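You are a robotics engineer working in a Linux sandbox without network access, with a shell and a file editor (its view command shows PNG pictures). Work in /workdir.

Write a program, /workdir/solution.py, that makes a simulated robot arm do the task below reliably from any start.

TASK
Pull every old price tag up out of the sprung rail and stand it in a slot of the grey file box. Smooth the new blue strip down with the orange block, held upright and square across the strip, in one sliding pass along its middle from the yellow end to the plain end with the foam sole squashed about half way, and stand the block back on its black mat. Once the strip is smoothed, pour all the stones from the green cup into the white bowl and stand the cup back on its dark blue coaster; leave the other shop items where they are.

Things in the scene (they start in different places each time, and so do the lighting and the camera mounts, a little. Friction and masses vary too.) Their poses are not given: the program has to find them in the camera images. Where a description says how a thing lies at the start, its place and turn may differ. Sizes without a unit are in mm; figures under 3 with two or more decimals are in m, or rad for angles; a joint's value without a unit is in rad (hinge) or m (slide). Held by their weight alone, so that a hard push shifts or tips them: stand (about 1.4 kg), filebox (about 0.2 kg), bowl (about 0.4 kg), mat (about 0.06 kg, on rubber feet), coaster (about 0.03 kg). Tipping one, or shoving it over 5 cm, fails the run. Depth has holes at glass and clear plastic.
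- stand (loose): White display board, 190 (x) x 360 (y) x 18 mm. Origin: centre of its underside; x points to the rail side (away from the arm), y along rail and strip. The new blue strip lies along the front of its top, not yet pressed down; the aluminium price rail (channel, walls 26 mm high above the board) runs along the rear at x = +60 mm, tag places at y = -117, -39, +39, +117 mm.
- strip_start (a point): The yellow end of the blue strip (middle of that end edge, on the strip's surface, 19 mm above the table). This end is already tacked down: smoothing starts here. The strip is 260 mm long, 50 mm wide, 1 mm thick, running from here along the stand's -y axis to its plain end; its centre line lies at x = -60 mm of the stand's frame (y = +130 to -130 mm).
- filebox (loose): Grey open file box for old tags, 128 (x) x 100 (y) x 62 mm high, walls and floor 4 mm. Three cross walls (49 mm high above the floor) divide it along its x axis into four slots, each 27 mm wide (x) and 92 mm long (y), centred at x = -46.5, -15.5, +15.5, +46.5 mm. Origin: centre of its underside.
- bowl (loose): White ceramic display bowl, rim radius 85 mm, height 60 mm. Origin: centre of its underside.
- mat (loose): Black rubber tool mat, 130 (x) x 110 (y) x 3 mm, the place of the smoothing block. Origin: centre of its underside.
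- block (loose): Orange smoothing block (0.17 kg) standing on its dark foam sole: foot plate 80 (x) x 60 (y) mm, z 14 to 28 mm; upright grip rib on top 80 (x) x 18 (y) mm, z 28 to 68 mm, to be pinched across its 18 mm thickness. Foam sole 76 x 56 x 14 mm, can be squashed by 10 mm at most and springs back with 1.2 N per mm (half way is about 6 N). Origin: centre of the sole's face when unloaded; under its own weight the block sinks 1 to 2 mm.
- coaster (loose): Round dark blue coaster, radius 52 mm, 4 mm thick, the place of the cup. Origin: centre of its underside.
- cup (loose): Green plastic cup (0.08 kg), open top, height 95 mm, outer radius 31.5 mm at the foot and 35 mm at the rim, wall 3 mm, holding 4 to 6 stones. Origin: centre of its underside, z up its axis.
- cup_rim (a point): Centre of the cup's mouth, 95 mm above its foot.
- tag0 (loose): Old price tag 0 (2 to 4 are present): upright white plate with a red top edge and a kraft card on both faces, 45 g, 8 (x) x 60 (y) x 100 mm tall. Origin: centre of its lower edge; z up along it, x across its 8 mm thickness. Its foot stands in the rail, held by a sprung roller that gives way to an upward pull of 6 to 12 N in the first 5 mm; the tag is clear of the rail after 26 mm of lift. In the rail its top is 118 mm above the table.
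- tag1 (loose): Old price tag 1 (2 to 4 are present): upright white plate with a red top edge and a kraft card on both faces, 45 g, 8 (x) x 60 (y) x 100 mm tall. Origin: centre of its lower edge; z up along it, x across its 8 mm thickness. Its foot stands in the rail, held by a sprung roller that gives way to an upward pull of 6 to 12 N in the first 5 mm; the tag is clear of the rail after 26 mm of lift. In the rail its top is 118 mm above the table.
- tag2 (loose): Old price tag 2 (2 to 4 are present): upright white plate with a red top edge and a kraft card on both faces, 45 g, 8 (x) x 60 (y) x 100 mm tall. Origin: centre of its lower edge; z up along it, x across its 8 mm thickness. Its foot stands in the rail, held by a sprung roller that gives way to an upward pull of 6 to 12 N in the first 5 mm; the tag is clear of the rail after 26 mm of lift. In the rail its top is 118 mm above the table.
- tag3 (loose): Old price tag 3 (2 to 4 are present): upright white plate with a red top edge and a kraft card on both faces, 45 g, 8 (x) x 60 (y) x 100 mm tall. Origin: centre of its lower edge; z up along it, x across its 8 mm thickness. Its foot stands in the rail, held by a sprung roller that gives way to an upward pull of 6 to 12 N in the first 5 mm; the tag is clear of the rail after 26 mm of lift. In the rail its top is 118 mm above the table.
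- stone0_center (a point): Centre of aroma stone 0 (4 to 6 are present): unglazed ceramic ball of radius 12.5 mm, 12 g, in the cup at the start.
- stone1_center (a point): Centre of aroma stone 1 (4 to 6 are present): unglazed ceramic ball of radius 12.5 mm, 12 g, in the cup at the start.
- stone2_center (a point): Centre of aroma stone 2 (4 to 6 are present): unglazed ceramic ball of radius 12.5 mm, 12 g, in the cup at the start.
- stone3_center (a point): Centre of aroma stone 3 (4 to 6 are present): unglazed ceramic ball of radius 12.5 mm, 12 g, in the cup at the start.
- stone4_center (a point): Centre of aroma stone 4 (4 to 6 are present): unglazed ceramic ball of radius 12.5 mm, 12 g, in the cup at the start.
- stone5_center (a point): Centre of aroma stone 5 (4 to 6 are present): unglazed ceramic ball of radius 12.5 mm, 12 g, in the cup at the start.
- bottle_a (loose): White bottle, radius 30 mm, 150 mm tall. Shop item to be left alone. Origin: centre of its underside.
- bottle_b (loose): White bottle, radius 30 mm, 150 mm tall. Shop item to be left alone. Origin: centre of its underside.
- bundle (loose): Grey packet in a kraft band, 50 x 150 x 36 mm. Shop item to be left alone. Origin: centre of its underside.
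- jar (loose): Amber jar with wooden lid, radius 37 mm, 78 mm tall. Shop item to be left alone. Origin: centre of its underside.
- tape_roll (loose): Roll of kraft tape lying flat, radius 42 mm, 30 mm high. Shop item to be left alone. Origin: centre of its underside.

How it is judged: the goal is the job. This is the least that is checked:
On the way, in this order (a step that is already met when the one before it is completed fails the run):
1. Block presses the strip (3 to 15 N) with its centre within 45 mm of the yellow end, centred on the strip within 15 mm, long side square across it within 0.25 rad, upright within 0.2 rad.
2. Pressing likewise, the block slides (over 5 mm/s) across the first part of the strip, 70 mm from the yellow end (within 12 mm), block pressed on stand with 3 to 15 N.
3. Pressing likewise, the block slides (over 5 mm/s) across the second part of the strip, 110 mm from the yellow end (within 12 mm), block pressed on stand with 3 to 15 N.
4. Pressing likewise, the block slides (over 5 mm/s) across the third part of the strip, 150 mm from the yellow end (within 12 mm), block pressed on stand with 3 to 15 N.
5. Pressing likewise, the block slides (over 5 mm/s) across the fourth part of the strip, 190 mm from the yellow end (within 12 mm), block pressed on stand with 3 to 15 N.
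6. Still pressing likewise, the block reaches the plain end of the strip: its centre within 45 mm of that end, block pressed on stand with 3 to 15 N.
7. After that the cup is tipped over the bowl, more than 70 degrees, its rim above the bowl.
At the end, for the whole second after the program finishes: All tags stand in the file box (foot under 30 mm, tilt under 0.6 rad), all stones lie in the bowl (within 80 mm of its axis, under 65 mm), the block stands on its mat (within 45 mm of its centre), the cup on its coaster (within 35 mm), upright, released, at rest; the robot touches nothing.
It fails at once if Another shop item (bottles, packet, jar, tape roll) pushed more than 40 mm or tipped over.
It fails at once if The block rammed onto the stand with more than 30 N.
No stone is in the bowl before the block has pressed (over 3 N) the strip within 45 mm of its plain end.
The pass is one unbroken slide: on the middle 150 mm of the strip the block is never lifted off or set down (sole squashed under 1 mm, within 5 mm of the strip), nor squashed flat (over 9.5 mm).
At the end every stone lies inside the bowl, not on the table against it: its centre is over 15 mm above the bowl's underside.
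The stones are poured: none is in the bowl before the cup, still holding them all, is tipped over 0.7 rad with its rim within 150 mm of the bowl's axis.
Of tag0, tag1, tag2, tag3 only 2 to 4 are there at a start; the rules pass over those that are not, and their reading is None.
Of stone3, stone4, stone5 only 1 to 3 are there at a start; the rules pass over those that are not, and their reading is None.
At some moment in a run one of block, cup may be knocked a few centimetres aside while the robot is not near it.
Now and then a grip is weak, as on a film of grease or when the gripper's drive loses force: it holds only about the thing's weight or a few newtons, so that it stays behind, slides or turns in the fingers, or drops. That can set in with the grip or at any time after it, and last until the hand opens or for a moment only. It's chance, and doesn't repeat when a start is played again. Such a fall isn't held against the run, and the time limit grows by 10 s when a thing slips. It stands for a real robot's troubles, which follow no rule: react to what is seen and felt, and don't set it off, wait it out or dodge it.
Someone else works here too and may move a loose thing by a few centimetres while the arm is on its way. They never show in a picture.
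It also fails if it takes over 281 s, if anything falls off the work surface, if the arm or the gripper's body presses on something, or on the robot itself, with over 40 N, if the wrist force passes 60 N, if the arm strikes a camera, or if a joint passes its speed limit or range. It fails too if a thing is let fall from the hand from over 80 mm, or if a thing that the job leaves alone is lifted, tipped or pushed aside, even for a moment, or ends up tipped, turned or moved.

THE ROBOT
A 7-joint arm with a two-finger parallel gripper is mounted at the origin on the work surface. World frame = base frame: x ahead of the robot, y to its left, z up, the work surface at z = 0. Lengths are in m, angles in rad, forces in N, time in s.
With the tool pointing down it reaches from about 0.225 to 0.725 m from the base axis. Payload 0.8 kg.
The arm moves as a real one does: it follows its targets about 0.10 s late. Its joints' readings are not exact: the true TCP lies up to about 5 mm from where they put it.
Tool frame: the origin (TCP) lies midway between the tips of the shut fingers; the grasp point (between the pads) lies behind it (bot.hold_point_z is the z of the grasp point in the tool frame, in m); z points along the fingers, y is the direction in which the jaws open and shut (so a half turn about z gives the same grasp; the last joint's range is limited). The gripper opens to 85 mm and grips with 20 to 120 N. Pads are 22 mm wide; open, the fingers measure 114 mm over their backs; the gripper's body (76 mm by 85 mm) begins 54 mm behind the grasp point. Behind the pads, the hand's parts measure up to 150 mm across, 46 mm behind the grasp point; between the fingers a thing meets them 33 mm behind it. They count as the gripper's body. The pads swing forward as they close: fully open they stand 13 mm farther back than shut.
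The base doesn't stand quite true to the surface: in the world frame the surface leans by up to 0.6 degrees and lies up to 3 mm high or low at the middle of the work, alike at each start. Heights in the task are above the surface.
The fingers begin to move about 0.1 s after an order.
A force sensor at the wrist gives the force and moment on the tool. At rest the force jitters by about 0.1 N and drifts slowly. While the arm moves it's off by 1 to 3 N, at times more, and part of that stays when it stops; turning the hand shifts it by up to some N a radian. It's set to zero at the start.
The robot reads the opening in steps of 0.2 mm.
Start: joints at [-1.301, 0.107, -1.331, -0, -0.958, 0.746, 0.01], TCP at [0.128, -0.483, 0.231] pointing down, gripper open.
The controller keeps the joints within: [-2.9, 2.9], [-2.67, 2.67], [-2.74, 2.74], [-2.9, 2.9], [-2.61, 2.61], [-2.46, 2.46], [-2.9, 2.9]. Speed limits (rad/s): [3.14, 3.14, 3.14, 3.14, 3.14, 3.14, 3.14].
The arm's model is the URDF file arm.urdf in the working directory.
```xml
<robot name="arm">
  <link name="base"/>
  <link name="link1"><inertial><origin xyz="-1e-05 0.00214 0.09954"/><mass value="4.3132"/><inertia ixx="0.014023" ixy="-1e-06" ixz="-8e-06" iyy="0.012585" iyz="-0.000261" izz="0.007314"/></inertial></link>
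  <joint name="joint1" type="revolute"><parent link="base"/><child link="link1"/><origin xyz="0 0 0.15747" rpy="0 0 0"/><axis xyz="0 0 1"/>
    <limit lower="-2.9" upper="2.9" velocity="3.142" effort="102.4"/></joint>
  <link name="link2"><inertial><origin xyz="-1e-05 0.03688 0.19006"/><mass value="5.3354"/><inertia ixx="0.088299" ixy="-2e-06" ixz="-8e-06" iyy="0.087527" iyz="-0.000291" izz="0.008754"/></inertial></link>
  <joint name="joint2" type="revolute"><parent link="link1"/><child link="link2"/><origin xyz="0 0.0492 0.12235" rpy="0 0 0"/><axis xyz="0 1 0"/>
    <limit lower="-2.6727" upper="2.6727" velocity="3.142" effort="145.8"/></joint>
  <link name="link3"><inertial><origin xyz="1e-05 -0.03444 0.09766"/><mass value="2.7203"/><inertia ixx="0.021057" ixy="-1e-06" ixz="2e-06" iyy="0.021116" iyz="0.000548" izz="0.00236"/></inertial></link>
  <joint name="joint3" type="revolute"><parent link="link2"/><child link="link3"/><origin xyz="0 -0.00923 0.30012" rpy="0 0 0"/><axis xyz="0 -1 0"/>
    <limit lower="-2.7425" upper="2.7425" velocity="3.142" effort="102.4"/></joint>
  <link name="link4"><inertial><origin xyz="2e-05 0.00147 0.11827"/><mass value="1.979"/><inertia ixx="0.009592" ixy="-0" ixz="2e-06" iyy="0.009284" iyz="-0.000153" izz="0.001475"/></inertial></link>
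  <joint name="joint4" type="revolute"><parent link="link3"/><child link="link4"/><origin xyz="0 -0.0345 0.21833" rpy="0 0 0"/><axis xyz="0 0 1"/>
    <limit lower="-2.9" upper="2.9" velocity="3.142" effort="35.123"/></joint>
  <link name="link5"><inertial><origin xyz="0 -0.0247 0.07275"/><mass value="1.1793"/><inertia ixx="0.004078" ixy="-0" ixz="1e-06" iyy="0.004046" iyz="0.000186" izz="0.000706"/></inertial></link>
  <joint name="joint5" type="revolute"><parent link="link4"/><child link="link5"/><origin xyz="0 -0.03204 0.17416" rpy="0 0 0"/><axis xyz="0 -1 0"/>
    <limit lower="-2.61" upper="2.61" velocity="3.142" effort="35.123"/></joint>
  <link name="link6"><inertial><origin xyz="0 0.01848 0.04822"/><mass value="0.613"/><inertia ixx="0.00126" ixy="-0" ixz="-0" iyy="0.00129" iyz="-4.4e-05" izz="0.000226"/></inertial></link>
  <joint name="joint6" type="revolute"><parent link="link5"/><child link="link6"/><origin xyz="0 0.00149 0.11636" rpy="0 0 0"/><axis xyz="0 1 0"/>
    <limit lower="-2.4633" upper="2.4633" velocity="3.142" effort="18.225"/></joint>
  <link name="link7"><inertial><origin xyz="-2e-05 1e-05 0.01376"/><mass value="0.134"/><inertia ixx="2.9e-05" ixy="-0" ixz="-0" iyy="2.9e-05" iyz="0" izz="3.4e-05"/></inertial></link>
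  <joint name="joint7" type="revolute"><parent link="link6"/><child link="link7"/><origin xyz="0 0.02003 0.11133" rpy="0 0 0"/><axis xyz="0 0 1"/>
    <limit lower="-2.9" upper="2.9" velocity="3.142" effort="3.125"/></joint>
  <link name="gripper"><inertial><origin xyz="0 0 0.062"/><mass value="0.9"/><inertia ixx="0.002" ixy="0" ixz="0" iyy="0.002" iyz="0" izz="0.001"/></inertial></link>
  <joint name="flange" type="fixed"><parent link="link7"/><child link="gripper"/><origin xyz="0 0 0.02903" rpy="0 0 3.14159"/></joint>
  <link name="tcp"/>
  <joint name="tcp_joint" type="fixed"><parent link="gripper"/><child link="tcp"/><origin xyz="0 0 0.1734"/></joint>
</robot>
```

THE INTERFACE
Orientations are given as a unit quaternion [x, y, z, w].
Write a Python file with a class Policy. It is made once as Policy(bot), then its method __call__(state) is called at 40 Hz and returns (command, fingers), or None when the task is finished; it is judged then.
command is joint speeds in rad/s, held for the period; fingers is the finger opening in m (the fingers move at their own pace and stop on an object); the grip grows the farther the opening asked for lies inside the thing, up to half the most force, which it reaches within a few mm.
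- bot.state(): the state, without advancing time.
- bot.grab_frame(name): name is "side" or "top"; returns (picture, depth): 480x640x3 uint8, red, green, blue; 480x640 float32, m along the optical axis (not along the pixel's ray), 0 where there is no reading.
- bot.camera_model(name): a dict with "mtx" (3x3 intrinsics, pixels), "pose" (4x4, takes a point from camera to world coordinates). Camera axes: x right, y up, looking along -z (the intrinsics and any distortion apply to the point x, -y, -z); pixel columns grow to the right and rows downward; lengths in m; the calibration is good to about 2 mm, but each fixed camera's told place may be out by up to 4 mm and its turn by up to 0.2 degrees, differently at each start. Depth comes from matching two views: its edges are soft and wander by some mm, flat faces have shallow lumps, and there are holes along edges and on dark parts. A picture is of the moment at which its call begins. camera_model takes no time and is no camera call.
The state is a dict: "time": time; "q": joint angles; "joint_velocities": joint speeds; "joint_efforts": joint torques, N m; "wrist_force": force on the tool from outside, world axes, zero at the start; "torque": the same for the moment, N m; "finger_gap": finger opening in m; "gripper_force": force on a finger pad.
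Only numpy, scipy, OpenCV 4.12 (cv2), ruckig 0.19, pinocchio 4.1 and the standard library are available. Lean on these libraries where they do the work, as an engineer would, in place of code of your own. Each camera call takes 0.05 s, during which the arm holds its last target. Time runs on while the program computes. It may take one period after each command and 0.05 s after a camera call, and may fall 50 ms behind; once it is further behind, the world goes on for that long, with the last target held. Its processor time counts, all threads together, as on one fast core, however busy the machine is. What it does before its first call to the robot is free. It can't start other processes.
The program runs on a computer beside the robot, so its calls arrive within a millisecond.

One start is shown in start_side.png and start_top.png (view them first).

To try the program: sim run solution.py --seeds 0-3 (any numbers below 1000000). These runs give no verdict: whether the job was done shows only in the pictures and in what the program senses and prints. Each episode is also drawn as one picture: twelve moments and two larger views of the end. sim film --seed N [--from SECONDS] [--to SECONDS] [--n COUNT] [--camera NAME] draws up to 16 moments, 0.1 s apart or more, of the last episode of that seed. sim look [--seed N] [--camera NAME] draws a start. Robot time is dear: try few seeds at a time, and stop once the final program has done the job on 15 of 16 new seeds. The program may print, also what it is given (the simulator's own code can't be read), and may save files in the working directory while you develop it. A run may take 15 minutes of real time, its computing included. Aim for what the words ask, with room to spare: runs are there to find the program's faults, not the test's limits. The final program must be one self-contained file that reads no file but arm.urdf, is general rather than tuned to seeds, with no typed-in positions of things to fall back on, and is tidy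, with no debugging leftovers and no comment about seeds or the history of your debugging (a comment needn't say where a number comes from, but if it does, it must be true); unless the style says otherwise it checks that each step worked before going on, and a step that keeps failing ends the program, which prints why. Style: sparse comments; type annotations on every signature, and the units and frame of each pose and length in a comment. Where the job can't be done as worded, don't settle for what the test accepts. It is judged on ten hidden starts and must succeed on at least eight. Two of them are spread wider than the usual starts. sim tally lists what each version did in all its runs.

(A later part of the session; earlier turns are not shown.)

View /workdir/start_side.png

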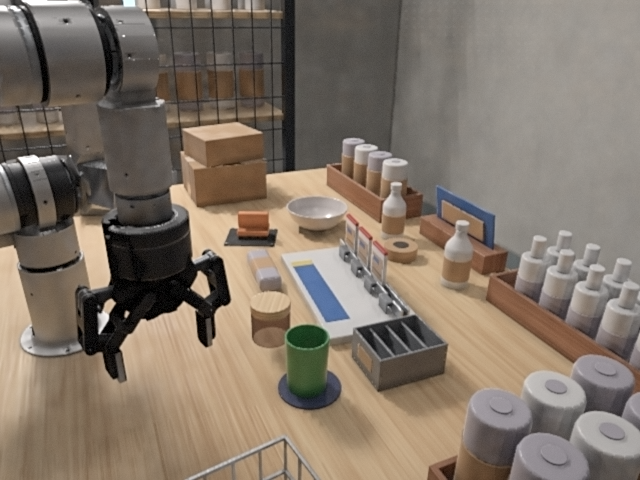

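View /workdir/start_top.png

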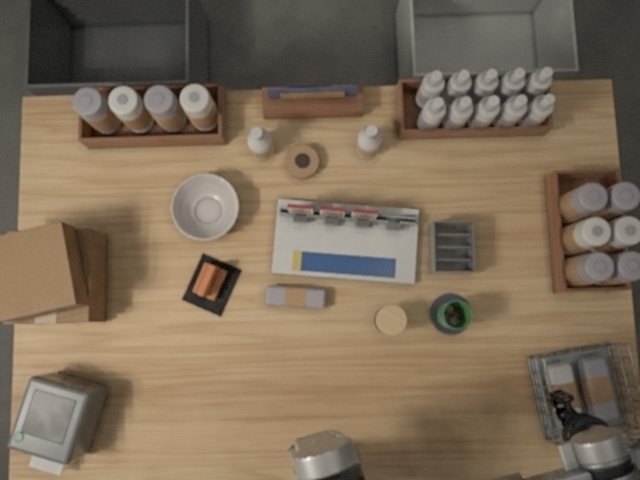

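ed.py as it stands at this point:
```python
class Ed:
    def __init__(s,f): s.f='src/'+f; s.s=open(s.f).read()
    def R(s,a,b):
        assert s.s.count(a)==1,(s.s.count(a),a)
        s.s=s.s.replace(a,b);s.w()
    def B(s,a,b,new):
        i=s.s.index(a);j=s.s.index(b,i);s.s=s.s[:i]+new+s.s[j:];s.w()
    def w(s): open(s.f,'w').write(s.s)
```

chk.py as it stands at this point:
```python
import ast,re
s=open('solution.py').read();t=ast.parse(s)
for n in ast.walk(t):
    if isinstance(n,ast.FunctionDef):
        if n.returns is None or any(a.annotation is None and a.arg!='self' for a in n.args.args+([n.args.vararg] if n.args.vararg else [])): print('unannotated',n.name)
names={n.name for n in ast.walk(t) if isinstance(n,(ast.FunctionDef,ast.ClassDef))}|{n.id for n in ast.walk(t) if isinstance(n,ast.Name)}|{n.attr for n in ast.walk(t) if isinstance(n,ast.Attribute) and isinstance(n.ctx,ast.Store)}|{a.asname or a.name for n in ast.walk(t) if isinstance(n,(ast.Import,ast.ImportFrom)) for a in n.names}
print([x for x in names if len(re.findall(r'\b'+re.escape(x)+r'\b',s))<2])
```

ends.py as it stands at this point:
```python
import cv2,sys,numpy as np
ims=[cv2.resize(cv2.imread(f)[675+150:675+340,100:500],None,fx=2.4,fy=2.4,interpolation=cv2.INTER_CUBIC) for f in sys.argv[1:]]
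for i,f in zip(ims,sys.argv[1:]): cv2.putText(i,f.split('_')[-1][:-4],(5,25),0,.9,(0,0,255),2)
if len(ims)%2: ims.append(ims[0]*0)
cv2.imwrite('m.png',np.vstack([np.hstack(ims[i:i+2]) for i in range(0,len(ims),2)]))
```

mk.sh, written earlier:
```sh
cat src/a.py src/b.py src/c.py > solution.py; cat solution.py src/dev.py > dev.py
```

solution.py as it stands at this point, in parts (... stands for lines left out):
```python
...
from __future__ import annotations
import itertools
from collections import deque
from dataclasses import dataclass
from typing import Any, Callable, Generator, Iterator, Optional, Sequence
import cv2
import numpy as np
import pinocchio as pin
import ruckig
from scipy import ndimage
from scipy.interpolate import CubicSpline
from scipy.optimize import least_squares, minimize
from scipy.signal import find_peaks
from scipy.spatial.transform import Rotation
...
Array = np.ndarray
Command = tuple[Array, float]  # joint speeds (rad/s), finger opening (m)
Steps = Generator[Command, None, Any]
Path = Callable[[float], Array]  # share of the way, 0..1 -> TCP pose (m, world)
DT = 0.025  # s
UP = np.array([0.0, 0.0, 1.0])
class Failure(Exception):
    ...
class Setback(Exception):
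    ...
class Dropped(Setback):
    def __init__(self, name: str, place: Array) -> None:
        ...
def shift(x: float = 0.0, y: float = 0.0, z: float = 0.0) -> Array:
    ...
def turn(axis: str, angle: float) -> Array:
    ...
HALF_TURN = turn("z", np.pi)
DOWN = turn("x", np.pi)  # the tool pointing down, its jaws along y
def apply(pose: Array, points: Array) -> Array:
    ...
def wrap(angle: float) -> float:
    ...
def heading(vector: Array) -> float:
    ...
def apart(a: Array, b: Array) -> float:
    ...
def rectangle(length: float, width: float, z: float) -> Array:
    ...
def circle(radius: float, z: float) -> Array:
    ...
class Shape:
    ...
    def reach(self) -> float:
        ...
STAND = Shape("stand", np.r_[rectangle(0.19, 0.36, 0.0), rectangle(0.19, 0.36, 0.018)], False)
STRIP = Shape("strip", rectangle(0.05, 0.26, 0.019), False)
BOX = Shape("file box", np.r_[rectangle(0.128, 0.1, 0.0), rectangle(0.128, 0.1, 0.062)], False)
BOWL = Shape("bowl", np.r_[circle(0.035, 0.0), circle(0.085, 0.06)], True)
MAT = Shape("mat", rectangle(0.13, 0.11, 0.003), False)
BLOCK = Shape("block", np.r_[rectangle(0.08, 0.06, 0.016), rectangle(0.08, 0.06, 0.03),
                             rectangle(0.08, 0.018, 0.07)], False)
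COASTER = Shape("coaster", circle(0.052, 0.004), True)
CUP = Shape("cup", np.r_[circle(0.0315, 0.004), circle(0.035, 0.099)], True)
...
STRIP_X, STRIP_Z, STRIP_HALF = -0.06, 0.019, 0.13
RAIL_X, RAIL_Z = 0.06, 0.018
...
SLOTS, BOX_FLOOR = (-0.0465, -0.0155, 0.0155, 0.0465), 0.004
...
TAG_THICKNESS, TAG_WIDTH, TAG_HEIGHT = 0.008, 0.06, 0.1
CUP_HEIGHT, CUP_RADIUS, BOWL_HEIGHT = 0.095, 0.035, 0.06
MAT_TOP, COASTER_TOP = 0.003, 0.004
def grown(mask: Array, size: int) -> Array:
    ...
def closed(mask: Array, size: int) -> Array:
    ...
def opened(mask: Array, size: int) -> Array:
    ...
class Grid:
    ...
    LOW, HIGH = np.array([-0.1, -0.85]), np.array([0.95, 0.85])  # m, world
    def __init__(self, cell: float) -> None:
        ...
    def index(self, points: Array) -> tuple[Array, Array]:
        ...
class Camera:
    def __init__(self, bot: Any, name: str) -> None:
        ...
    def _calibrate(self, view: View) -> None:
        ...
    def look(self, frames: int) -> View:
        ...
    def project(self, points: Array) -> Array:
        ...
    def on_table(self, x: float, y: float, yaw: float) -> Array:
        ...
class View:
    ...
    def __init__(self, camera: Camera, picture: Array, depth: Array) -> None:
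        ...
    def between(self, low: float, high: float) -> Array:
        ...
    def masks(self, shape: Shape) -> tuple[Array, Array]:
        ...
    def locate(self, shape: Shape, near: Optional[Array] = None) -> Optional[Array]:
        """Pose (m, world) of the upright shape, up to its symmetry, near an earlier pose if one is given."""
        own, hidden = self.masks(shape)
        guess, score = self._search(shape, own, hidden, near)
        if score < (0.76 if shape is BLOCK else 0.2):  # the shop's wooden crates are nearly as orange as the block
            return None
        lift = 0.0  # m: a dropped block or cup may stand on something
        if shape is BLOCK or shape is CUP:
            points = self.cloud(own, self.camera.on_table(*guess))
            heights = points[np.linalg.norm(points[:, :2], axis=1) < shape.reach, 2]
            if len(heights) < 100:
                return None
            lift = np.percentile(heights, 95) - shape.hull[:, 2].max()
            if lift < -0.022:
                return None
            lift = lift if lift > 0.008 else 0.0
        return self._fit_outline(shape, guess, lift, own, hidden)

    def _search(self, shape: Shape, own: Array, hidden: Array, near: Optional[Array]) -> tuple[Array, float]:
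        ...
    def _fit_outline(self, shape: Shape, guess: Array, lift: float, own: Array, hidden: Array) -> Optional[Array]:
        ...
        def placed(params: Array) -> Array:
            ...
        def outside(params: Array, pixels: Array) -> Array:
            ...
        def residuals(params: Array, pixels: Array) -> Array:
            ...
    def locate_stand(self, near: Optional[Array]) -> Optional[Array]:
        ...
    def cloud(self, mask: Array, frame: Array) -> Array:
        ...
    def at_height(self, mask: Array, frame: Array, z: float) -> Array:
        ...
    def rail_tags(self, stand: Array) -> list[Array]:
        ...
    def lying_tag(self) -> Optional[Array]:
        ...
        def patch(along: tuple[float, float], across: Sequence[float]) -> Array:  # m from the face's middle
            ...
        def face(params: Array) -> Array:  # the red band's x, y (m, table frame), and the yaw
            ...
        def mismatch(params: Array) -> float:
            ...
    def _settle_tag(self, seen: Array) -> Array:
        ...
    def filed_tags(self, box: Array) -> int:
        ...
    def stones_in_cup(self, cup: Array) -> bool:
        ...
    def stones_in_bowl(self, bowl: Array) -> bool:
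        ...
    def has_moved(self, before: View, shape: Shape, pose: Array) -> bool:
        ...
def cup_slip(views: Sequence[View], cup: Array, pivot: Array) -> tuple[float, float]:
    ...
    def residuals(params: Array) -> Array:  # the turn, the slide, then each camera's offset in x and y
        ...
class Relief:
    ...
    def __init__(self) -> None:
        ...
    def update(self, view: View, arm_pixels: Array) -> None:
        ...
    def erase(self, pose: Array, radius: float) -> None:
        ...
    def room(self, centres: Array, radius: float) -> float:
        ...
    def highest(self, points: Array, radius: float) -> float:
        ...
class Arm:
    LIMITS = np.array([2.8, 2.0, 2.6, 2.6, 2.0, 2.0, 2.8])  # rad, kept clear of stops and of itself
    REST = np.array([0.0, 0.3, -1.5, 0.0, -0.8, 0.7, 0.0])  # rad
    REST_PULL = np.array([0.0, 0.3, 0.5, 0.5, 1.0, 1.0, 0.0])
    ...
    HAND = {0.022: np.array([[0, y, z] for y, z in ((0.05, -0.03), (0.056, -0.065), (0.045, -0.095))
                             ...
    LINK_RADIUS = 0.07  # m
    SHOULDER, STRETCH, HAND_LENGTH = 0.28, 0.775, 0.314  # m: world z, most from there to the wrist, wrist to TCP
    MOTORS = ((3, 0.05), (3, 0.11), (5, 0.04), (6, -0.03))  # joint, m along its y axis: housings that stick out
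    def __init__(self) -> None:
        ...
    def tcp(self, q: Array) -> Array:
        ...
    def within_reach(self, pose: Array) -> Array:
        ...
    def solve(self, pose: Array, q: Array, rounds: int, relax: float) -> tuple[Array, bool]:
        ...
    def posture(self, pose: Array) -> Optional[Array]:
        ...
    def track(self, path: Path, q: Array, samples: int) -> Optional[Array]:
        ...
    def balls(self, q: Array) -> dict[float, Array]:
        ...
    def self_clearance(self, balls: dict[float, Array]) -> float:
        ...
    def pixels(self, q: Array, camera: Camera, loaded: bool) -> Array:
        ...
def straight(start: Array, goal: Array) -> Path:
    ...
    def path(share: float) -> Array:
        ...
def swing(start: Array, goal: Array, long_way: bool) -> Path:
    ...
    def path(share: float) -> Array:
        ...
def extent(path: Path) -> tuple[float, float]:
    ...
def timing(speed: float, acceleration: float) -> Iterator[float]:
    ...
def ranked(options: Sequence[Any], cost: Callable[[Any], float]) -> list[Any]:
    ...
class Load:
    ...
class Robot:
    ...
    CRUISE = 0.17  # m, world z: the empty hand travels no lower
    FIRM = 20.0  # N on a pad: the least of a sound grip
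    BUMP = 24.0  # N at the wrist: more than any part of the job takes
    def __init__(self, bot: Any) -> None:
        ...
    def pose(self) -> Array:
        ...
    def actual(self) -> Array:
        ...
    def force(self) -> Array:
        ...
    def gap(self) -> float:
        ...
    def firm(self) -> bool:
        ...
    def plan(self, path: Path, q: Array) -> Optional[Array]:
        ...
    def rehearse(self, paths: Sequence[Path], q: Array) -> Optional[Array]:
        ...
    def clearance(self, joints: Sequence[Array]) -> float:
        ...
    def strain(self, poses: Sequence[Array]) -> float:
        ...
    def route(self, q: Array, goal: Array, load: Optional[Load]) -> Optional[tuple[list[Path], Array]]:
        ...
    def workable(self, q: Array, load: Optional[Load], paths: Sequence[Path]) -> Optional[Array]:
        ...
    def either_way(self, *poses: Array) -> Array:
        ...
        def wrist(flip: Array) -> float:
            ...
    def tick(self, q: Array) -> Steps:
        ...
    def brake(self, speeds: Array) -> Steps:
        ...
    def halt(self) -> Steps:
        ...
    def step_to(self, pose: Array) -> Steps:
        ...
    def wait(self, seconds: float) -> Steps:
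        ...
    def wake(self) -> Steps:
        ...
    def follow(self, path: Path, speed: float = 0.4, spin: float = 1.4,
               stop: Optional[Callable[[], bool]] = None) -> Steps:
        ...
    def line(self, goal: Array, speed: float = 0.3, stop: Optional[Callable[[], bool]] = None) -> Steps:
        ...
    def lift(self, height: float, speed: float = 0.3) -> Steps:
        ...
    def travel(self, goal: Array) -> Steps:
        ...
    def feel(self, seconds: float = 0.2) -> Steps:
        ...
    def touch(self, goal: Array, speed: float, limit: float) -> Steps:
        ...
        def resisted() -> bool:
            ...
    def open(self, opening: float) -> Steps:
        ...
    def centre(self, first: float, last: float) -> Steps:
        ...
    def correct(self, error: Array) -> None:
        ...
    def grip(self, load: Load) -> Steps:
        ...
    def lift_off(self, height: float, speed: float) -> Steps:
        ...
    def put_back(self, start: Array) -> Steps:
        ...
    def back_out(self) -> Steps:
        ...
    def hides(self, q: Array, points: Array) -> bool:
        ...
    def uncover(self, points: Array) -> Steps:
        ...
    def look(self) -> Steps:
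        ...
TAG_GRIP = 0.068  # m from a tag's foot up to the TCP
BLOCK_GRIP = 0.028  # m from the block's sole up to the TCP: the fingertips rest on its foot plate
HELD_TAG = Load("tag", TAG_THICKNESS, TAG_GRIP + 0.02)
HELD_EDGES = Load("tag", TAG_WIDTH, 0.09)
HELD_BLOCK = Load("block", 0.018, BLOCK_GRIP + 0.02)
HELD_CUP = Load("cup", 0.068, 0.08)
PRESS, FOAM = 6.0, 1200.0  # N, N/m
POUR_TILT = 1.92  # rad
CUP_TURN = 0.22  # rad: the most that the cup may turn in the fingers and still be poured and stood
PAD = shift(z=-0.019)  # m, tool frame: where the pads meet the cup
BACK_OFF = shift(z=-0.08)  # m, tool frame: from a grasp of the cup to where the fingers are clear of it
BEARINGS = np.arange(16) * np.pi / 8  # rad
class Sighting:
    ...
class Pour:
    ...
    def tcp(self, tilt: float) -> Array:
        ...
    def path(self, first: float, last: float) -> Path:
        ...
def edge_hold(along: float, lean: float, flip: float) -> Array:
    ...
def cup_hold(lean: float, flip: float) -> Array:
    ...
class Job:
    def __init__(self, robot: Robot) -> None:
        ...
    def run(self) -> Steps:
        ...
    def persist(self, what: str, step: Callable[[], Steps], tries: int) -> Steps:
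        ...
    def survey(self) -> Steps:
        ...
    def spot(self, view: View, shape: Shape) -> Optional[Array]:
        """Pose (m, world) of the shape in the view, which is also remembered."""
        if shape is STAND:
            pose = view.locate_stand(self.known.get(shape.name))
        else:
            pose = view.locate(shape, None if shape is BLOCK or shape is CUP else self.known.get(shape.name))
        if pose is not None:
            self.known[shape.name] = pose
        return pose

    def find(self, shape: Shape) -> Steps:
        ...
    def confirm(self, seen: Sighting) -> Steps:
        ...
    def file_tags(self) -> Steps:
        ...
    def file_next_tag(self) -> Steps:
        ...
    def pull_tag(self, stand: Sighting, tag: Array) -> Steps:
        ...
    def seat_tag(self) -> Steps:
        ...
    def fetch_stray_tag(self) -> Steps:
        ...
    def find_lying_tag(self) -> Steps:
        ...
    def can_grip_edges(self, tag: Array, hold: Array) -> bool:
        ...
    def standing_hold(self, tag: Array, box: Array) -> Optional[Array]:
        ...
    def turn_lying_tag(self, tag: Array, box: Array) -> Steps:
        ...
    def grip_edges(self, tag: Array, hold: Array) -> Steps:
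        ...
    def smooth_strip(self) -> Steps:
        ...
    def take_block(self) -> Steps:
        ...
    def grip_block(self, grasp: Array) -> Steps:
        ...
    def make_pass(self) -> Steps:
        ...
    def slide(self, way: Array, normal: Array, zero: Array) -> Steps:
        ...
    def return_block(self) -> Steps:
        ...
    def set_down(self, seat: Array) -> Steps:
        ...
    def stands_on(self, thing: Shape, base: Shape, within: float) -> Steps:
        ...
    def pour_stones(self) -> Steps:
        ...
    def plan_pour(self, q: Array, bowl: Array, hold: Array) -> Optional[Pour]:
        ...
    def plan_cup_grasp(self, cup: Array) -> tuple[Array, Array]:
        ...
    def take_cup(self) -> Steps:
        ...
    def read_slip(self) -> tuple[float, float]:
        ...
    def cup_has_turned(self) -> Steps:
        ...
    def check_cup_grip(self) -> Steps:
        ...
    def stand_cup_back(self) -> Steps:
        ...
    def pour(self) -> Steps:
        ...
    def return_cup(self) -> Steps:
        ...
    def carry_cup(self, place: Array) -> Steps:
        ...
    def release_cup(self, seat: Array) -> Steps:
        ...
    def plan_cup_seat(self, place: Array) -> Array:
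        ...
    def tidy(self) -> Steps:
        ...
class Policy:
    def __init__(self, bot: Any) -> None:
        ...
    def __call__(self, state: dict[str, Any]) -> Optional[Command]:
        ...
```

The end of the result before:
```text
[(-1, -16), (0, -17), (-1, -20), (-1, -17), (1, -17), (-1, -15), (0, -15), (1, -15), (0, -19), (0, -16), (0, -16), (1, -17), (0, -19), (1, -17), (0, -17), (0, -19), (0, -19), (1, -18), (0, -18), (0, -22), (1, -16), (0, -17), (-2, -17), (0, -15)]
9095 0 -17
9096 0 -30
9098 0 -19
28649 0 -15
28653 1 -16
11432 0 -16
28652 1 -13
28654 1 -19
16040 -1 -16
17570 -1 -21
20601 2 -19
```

```bash
cd /workdir && python3 - <<'E'
from ed import Ed
a=Ed('a.py')
a.B("        guess, score = self._search(shape, own, hidden, near)","            points = self.cloud(own",'''        portable = shape is BLOCK or shape is CUP  # may have been dropped anywhere, and on top of something
        guess, score = self._search(shape, own, hidden, None if portable else near)
        strayed = portable and near is not None and np.linalg.norm(guess[:2] - near[:2, 3]) > 0.1
        if score < (0.76 if strayed else 0.2):  # the shop's wooden crates are nearly as orange as the block
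            return None
        lift = 0.0  # m
        if portable:
''')
a.R('''            if lift < -0.022:
                return None
''','')
a.R("up to its symmetry, near an earlier pose if one is given.","up to its symmetry; near is its last known pose.")
a.w()
c=Ed('c.py')
c.R('''        if shape is STAND:
            pose = view.locate_stand(self.known.get(shape.name))
        else:
            pose = view.locate(shape, None if shape is BLOCK or shape is CUP else self.known.get(shape.name))
''','''        near = self.known.get(shape.name)
        pose = view.locate_stand(near) if shape is STAND else view.locate(shape, near)
''')
c.w()
E
sh mk.sh; python3 -m pyflakes solution.py; python3 chk.py;  awk 'length>120{print FILENAME": "FNR}' solution.py; sed -n '/def locate(self/,/def _search/p' solution.py; sed -n '/# ---- stones/,$p' solution.py; cp solution.py v_final1.py; time sim run solution.py --seeds 100-103
```

```text
['current_position', '__call__', 'annotations', 'target_position', 'max_jerk', 'Policy', 'max_acceleration', 'max_velocity', 'isinstance', 'super', 'StopIteration']
    def locate(self, shape: Shape, near: Optional[Array] = None) -> Optional[Array]:
        """Pose (m, world) of the upright shape, up to its symmetry; near is its last known pose."""
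        own, hidden = self.masks(shape)
        portable = shape is BLOCK or shape is CUP  # may have been dropped anywhere, and on top of something
        guess, score = self._search(shape, own, hidden, None if portable else near)
        strayed = portable and near is not None and np.linalg.norm(guess[:2] - near[:2, 3]) > 0.1
        if score < (0.76 if strayed else 0.2):  # the shop's wooden crates are nearly as orange as the block
            return None
        lift = 0.0  # m
        if portable:
            points = self.cloud(own, self.camera.on_table(*guess))
            heights = points[np.linalg.norm(points[:, :2], axis=1) < shape.reach, 2]
            if len(heights) < 100:
                return None
            lift = np.percentile(heights, 95) - shape.hull[:, 2].max()
            lift = lift if lift > 0.008 else 0.0
        return self._fit_outline(shape, guess, lift, own, hidden)

    def _search(self, shape: Shape, own: Array, hidden: Array, near: Optional[Array]) -> tuple[Array, float]:
    # ---- stones

    def pour_stones(self) -> Steps:
        robot = self.robot
        if not self.poured:
            if robot.load is not None:
                yield from self.check_cup_grip()
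            else:
                yield from self.take_cup()
            yield from self.pour()
        yield from self.return_cup()
        cup = yield from self.find(CUP)
        if cup.views[0].stones_in_cup(cup.pose):
            self.poured = False
            raise Setback("there are stones left in the cup")
        bowl = yield from self.find(BOWL)
        if not bowl.views[0].stones_in_bowl(bowl.pose):
            raise Failure("the cup is empty but the stones are not in the bowl")

    def plan_pour(self, q: Array, bowl: Array, hold: Array) -> Optional[Pour]:
        """The easiest Pour over the bowl (m, world) from q, the TCP being at hold (m, cup frame)."""
        robot = self.robot
        pours = [Pour(bowl, bearing, twist, hold) for bearing in BEARINGS for twist in (-0.5, 0.0, 0.5)]
        for pour in ranked(pours, lambda pour: robot.strain([pour.tcp(POUR_TILT), pour.tcp(0.0)]))[:8]:
            if robot.workable(q, HELD_CUP, [pour.path(0.0, POUR_TILT), pour.path(POUR_TILT, 0.0)]) is not None:
                return pour
        return None

    def plan_cup_grasp(self, cup: Array) -> tuple[Array, Array]:
        """A grasp from which the cup (m, world) can be poured: TCP pose (m, world), and in the cup's frame."""
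        robot = self.robot
        for lean in (0.96, 1.15, 0.8):  # rad
            holds = [cup_hold(lean, flip) for flip in (0.0, np.pi)]
            grasps = [(cup @ turn("z", bearing) @ hold, hold) for bearing in BEARINGS for hold in holds]
            for grasp, hold in ranked(grasps, lambda option: robot.strain([option[0], option[0] @ BACK_OFF]))[:6]:
                q = robot.workable(robot.q, None, [straight(grasp @ BACK_OFF, grasp)])
                if q is not None and (self.poured or self.plan_pour(q, self.known[BOWL.name], hold)):
                    return grasp, hold
        raise Setback("there is no room to take the cup and pour from it")

    def take_cup(self) -> Steps:
        robot = self.robot
        cup = yield from self.find(CUP)
        robot.relief.erase(cup.pose, CUP_RADIUS + 0.025)
        grasp, self.hold = self.plan_cup_grasp(cup.pose @ shift(z=COASTER_TOP))
        robot.fingers = 0.085
        yield from robot.travel(grasp @ BACK_OFF)
        yield from self.confirm(cup)
        if (yield from robot.touch(grasp, 0.06, 4.0)) and apart(robot.pose, grasp) > 0.006:
            raise Setback("the fingers met something on the way to the cup")
        yield from robot.grip(HELD_CUP)
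        start = robot.pose
        _, before = self.read_slip()
        yield from robot.lift_off(0.035, 0.08)
        yield from robot.wait(0.15)
        angle, after = self.read_slip()
        if abs(angle) > CUP_TURN or after < before - 0.016:
            yield from robot.put_back(start)
            raise Setback("the cup slipped as it was lifted")

    def read_slip(self) -> tuple[float, float]:
        """The held cup's turn (rad) and slide (m) away from the hold, as the cameras see it."""
        robot = self.robot
        tcp, views = robot.actual, [robot.top.look(1), robot.side.look(1)]
        return cup_slip(views, tcp @ np.linalg.inv(self.hold), tcp @ PAD)

    def cup_has_turned(self) -> Steps:
        """Whether the cup has turned in the fingers; if so the hold is brought up to date."""
        yield from self.robot.wait(0.15)
        angle, _ = self.read_slip()
        if abs(angle) < CUP_TURN:
            return False
        self.hold = self.hold @ PAD @ turn("y", -angle) @ np.linalg.inv(PAD)
        return True

    def check_cup_grip(self) -> Steps:
        if (yield from self.cup_has_turned()) or self.robot.faltered:
            yield from self.stand_cup_back()

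    def stand_cup_back(self) -> Steps:
        """Stand a slipping cup straight back where it was taken, to be gripped afresh."""
        seat = yield from self.carry_cup(self.known[CUP.name])
        yield from self.release_cup(seat)
        raise Setback("the grip on the cup gave way")

    def pour(self) -> Steps:
        robot = self.robot
        bowl = yield from self.find(BOWL)
        pour = self.plan_pour(robot.q, bowl.pose, self.hold)
        if pour is None:
            yield from self.return_cup()
            raise Setback("the cup cannot be poured as it is held")
        yield from robot.travel(pour.tcp(0.0))
        yield from self.check_cup_grip()
        yield from self.confirm(bowl)
        yield from robot.follow(pour.path(0.0, 0.7), spin=0.8)
        yield from self.check_cup_grip()
        yield from robot.follow(pour.path(0.7, POUR_TILT), spin=0.3)
        yield from robot.wait(1.0)
        self.poured = not (yield from self.cup_has_turned())
        if not self.poured:
            yield from self.stand_cup_back()
        yield from robot.follow(pour.path(POUR_TILT, 0.0), spin=1.0)

    def return_cup(self) -> Steps:
        """See the cup stand on its coaster, carrying it there if it does not."""
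        robot = self.robot
        if robot.load is None:
            if (yield from self.stands_on(CUP, COASTER, 0.02)):
                return
            yield from self.take_cup()
        if robot.faltered:
            yield from self.stand_cup_back()
        coaster = yield from self.find(COASTER)
        robot.relief.erase(coaster.pose, CUP_RADIUS + 0.025)
        seat = yield from self.carry_cup(coaster.pose)
        yield from self.confirm(coaster)
        yield from self.release_cup(seat)
        self.known[CUP.name] = coaster.pose

    def carry_cup(self, place: Array) -> Steps:
        """Bring the cup upright over a place (m, world); returns the TCP pose (m, world) that stands it there."""
        for _ in range(3):
            seat = self.plan_cup_seat(place)
            yield from self.robot.travel(shift(z=0.035) @ seat)
            if not (yield from self.cup_has_turned()):
                break
        return seat

    def release_cup(self, seat: Array) -> Steps:
        """Stand the cup down at about this TCP pose (m, world) and back away."""
        robot = self.robot
        yield from self.set_down(seat)
        yield from robot.open(0.085)
        yield from robot.line(robot.pose @ BACK_OFF, 0.12)

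    def plan_cup_seat(self, place: Array) -> Array:
        """TCP pose (m, world) that stands the held cup on a coaster at this place (m, world)."""
        robot = self.robot
        seats = [place @ shift(z=COASTER_TOP) @ turn("z", bearing) @ self.hold for bearing in BEARINGS]
        for seat in ranked(seats, lambda seat: robot.strain([seat, seat @ BACK_OFF])):
            paths = [straight(shift(z=0.035) @ seat, seat), straight(seat, seat @ BACK_OFF)]
            if robot.workable(robot.q, robot.load, paths) is not None:
                return seat
        raise Setback("there is no room to stand the cup down")

    # ---- the end

    def tidy(self) -> Steps:
        """Put back the block or the cup if it has been knocked since, and see both in their places."""
        if self.robot.load is not HELD_CUP:
            yield from self.return_block()
        yield from self.return_cup()
        if not (yield from self.stands_on(CUP, COASTER, 0.02)):
            raise Setback("the cup is not on its coaster")


class Policy:
    def __init__(self, bot: Any) -> None:
        self.robot = Robot(bot)
        self.steps = Job(self.robot).run()

    def __call__(self, state: dict[str, Any]) -> Optional[Command]:
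        self.robot.state = state
        try:
            return next(self.steps)
        except StopIteration:
            return None
        except Failure as failure:
            print(f"Stopped: {failure}.")
            return None
seed 100: ran (162.54 s, 0.19 s of it while the program computed)
  peaks (forces smoothed over 0.04 s; joint_speed as a share of its limit): {'wrist_N': 6.83, 'joint_speed': 0.46}; upsets: ['cup knocked at 8.1 s']
  printed:
    10.7 s, filing the tags: the grip on the tag weakened.
    37.4 s, filing the tags: the grip on the tag weakened.
    Done: the tags are filed, the strip is smoothed and the stones are poured.
seed 101: ran (117.32 s, 0.24 s of it while the program computed)
  peaks (forces smoothed over 0.04 s; joint_speed as a share of its limit): {'wrist_N': 7.03, 'joint_speed': 0.57}; upsets: ['block knocked at 30.4 s']
  printed:
    82.9 s, pouring the stones: the cup slipped as it was lifted.
    Done: the tags are filed, the strip is smoothed and the stones are poured.
seed 102: ran (111.8 s, 0.25 s of it while the program computed)
  peaks (forces smoothed over 0.04 s; joint_speed as a share of its limit): {'wrist_N': 6.16, 'joint_speed': 0.44}; upsets: ['bowl was moved 26 mm at 3.5 s', 'cup knocked at 10.8 s']
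  printed:
    Done: the tags are filed, the strip is smoothed and the stones are poured.
seed 103: ran (155.83 s, 0.23 s of it while the program computed)
  peaks (forces smoothed over 0.04 s; joint_speed as a share of its limit): {'wrist_N': 6.9, 'joint_speed': 0.45}; upsets: ['bowl was moved 18 mm at 3.6 s', 'cup knocked at 23.4 s']
  printed:
    9.5 s, filing the tags: the grip on the tag weakened.
    Done: the tags are filed, the strip is smoothed and the stones are poured.
seed 100 drawn, picture: /workdir/pics/film_64_100.png
seed 101 drawn, picture: /workdir/pics/film_64_101.png
seed 102 drawn, picture: /workdir/pics/film_64_102.png
seed 103 drawn, picture: /workdir/pics/film_64_103.png
4 run

real	6m35.130s
user	0m0.029s
sys	0m0.005s
```

```bash
cd /workdir && python3 ends.py pics/film_64_10[0-3].png; sim film --seed 101 --from 76 --to 91 --n 16
```

View /workdir/m.png

```text
picture: /workdir/pics/part_1_101.png
```

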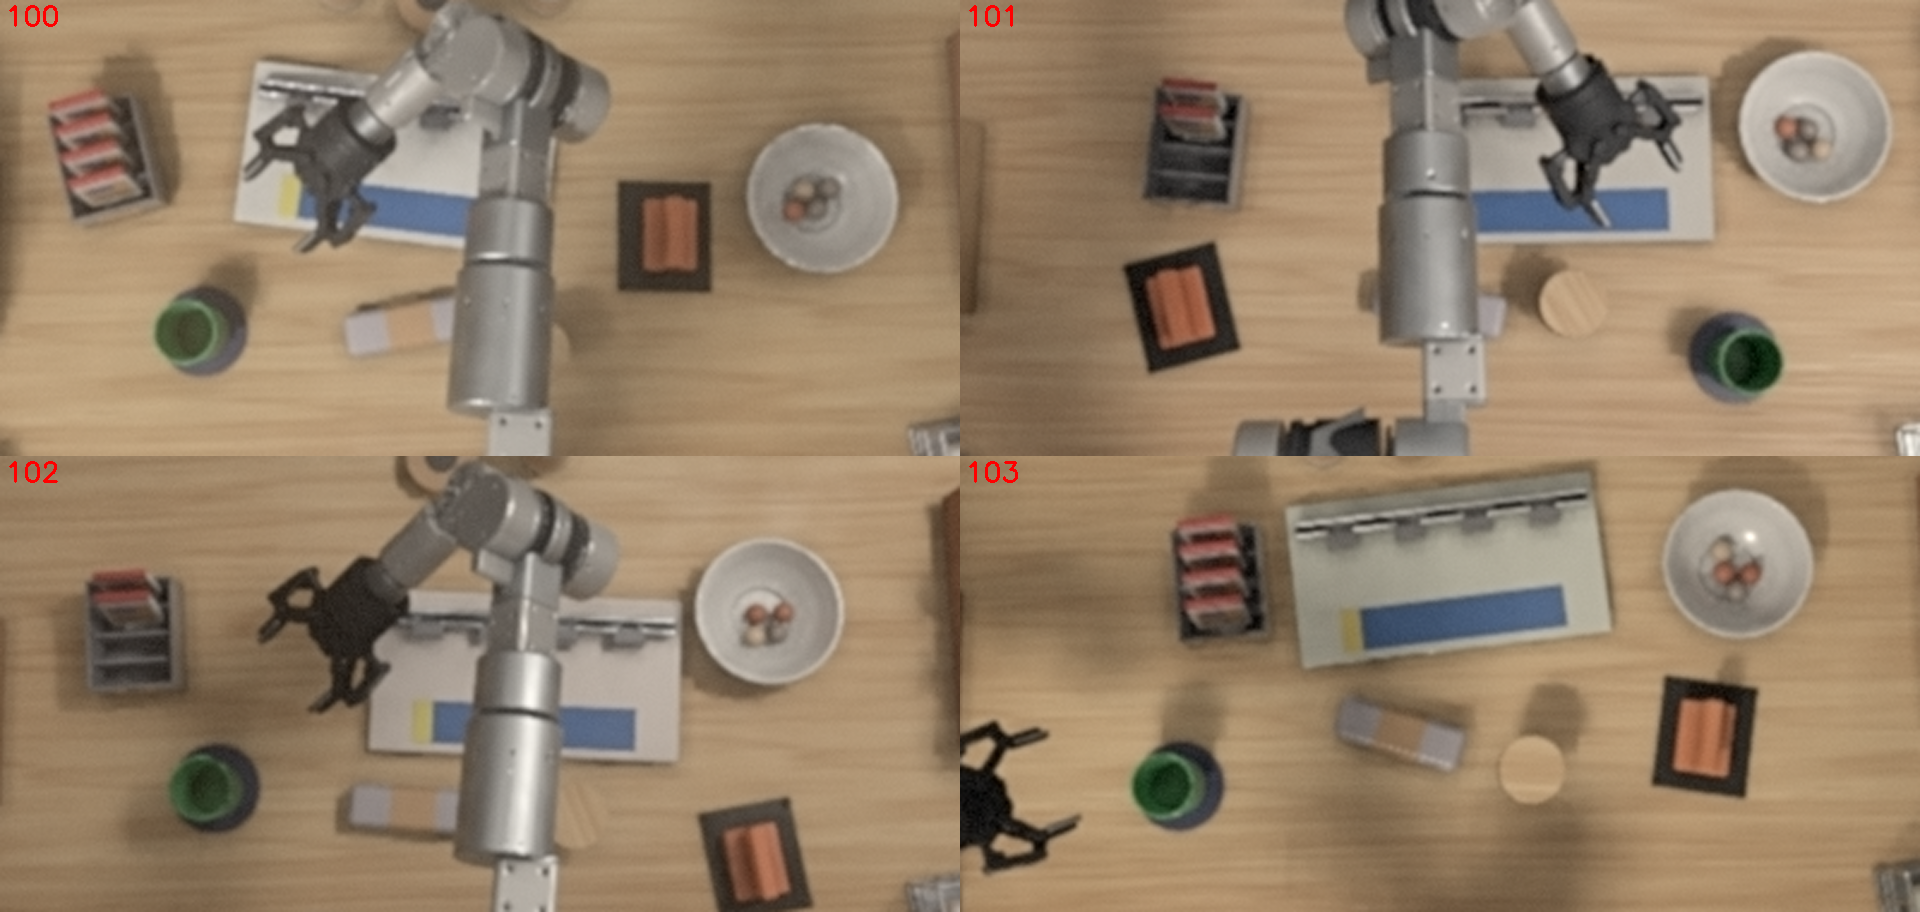

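View /workdir/pics/part_1_101.png

```bash
cd /workdir && sim run solution.py --seeds 104-107 && python3 ends.py $(ls -t pics/film_*_10[4-7].png | head -4 | sort)
```

View /workdir/m.png

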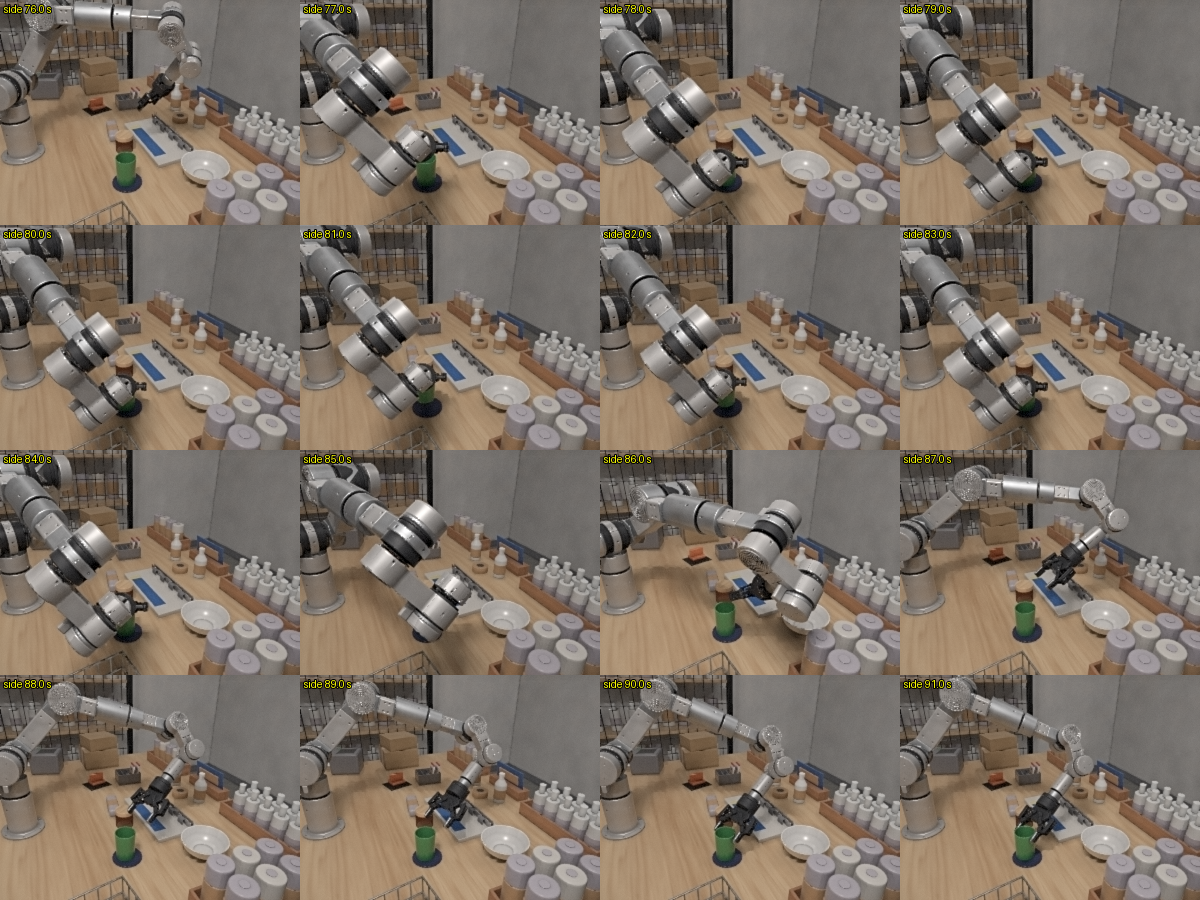

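```text
seed 104: ran (152.47 s, 0.28 s of it while the program computed)
  peaks (forces smoothed over 0.04 s; joint_speed as a share of its limit): {'wrist_N': 7.33, 'joint_speed': 0.41}; upsets: ['block knocked at 29.1 s']
  printed:
    9.3 s, filing the tags: the grip on the tag weakened.
    Done: the tags are filed, the strip is smoothed and the stones are poured.
seed 105: ran (124.15 s, 0.2 s of it while the program computed)
  peaks (forces smoothed over 0.04 s; joint_speed as a share of its limit): {'wrist_N': 6.67, 'joint_speed': 0.38}; upsets: ['block knocked at 29.1 s', 'bowl was moved 29 mm at 94.1 s']
  printed:
    27.3 s, filing the tags: the grip on the tag weakened.
    35.1 s, filing the tags: the grip on the tag is weak.
    Done: the tags are filed, the strip is smoothed and the stones are poured.
seed 106: ran (145.87 s, 0.23 s of it while the program computed)
  peaks (forces smoothed over 0.04 s; joint_speed as a share of its limit): {'wrist_N': 7.43, 'joint_speed': 0.37}; upsets: ['block knocked at 45.1 s']
  printed:
    Done: the tags are filed, the strip is smoothed and the stones are poured.
seed 107: ran (107.62 s, 0.23 s of it while the program computed)
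  peaks (forces smoothed over 0.04 s; joint_speed as a share of its limit): {'wrist_N': 6.9, 'joint_speed': 0.53}; upsets: ['block knocked at 71.6 s']
  printed:
    Done: the tags are filed, the strip is smoothed and the stones are poured.
seed 104 drawn, picture: /workdir/pics/film_68_104.png
seed 105 drawn, picture: /workdir/pics/film_68_105.png
seed 106 drawn, picture: /workdir/pics/film_68_106.png
seed 107 drawn, picture: /workdir/pics/film_68_107.png
4 run
```

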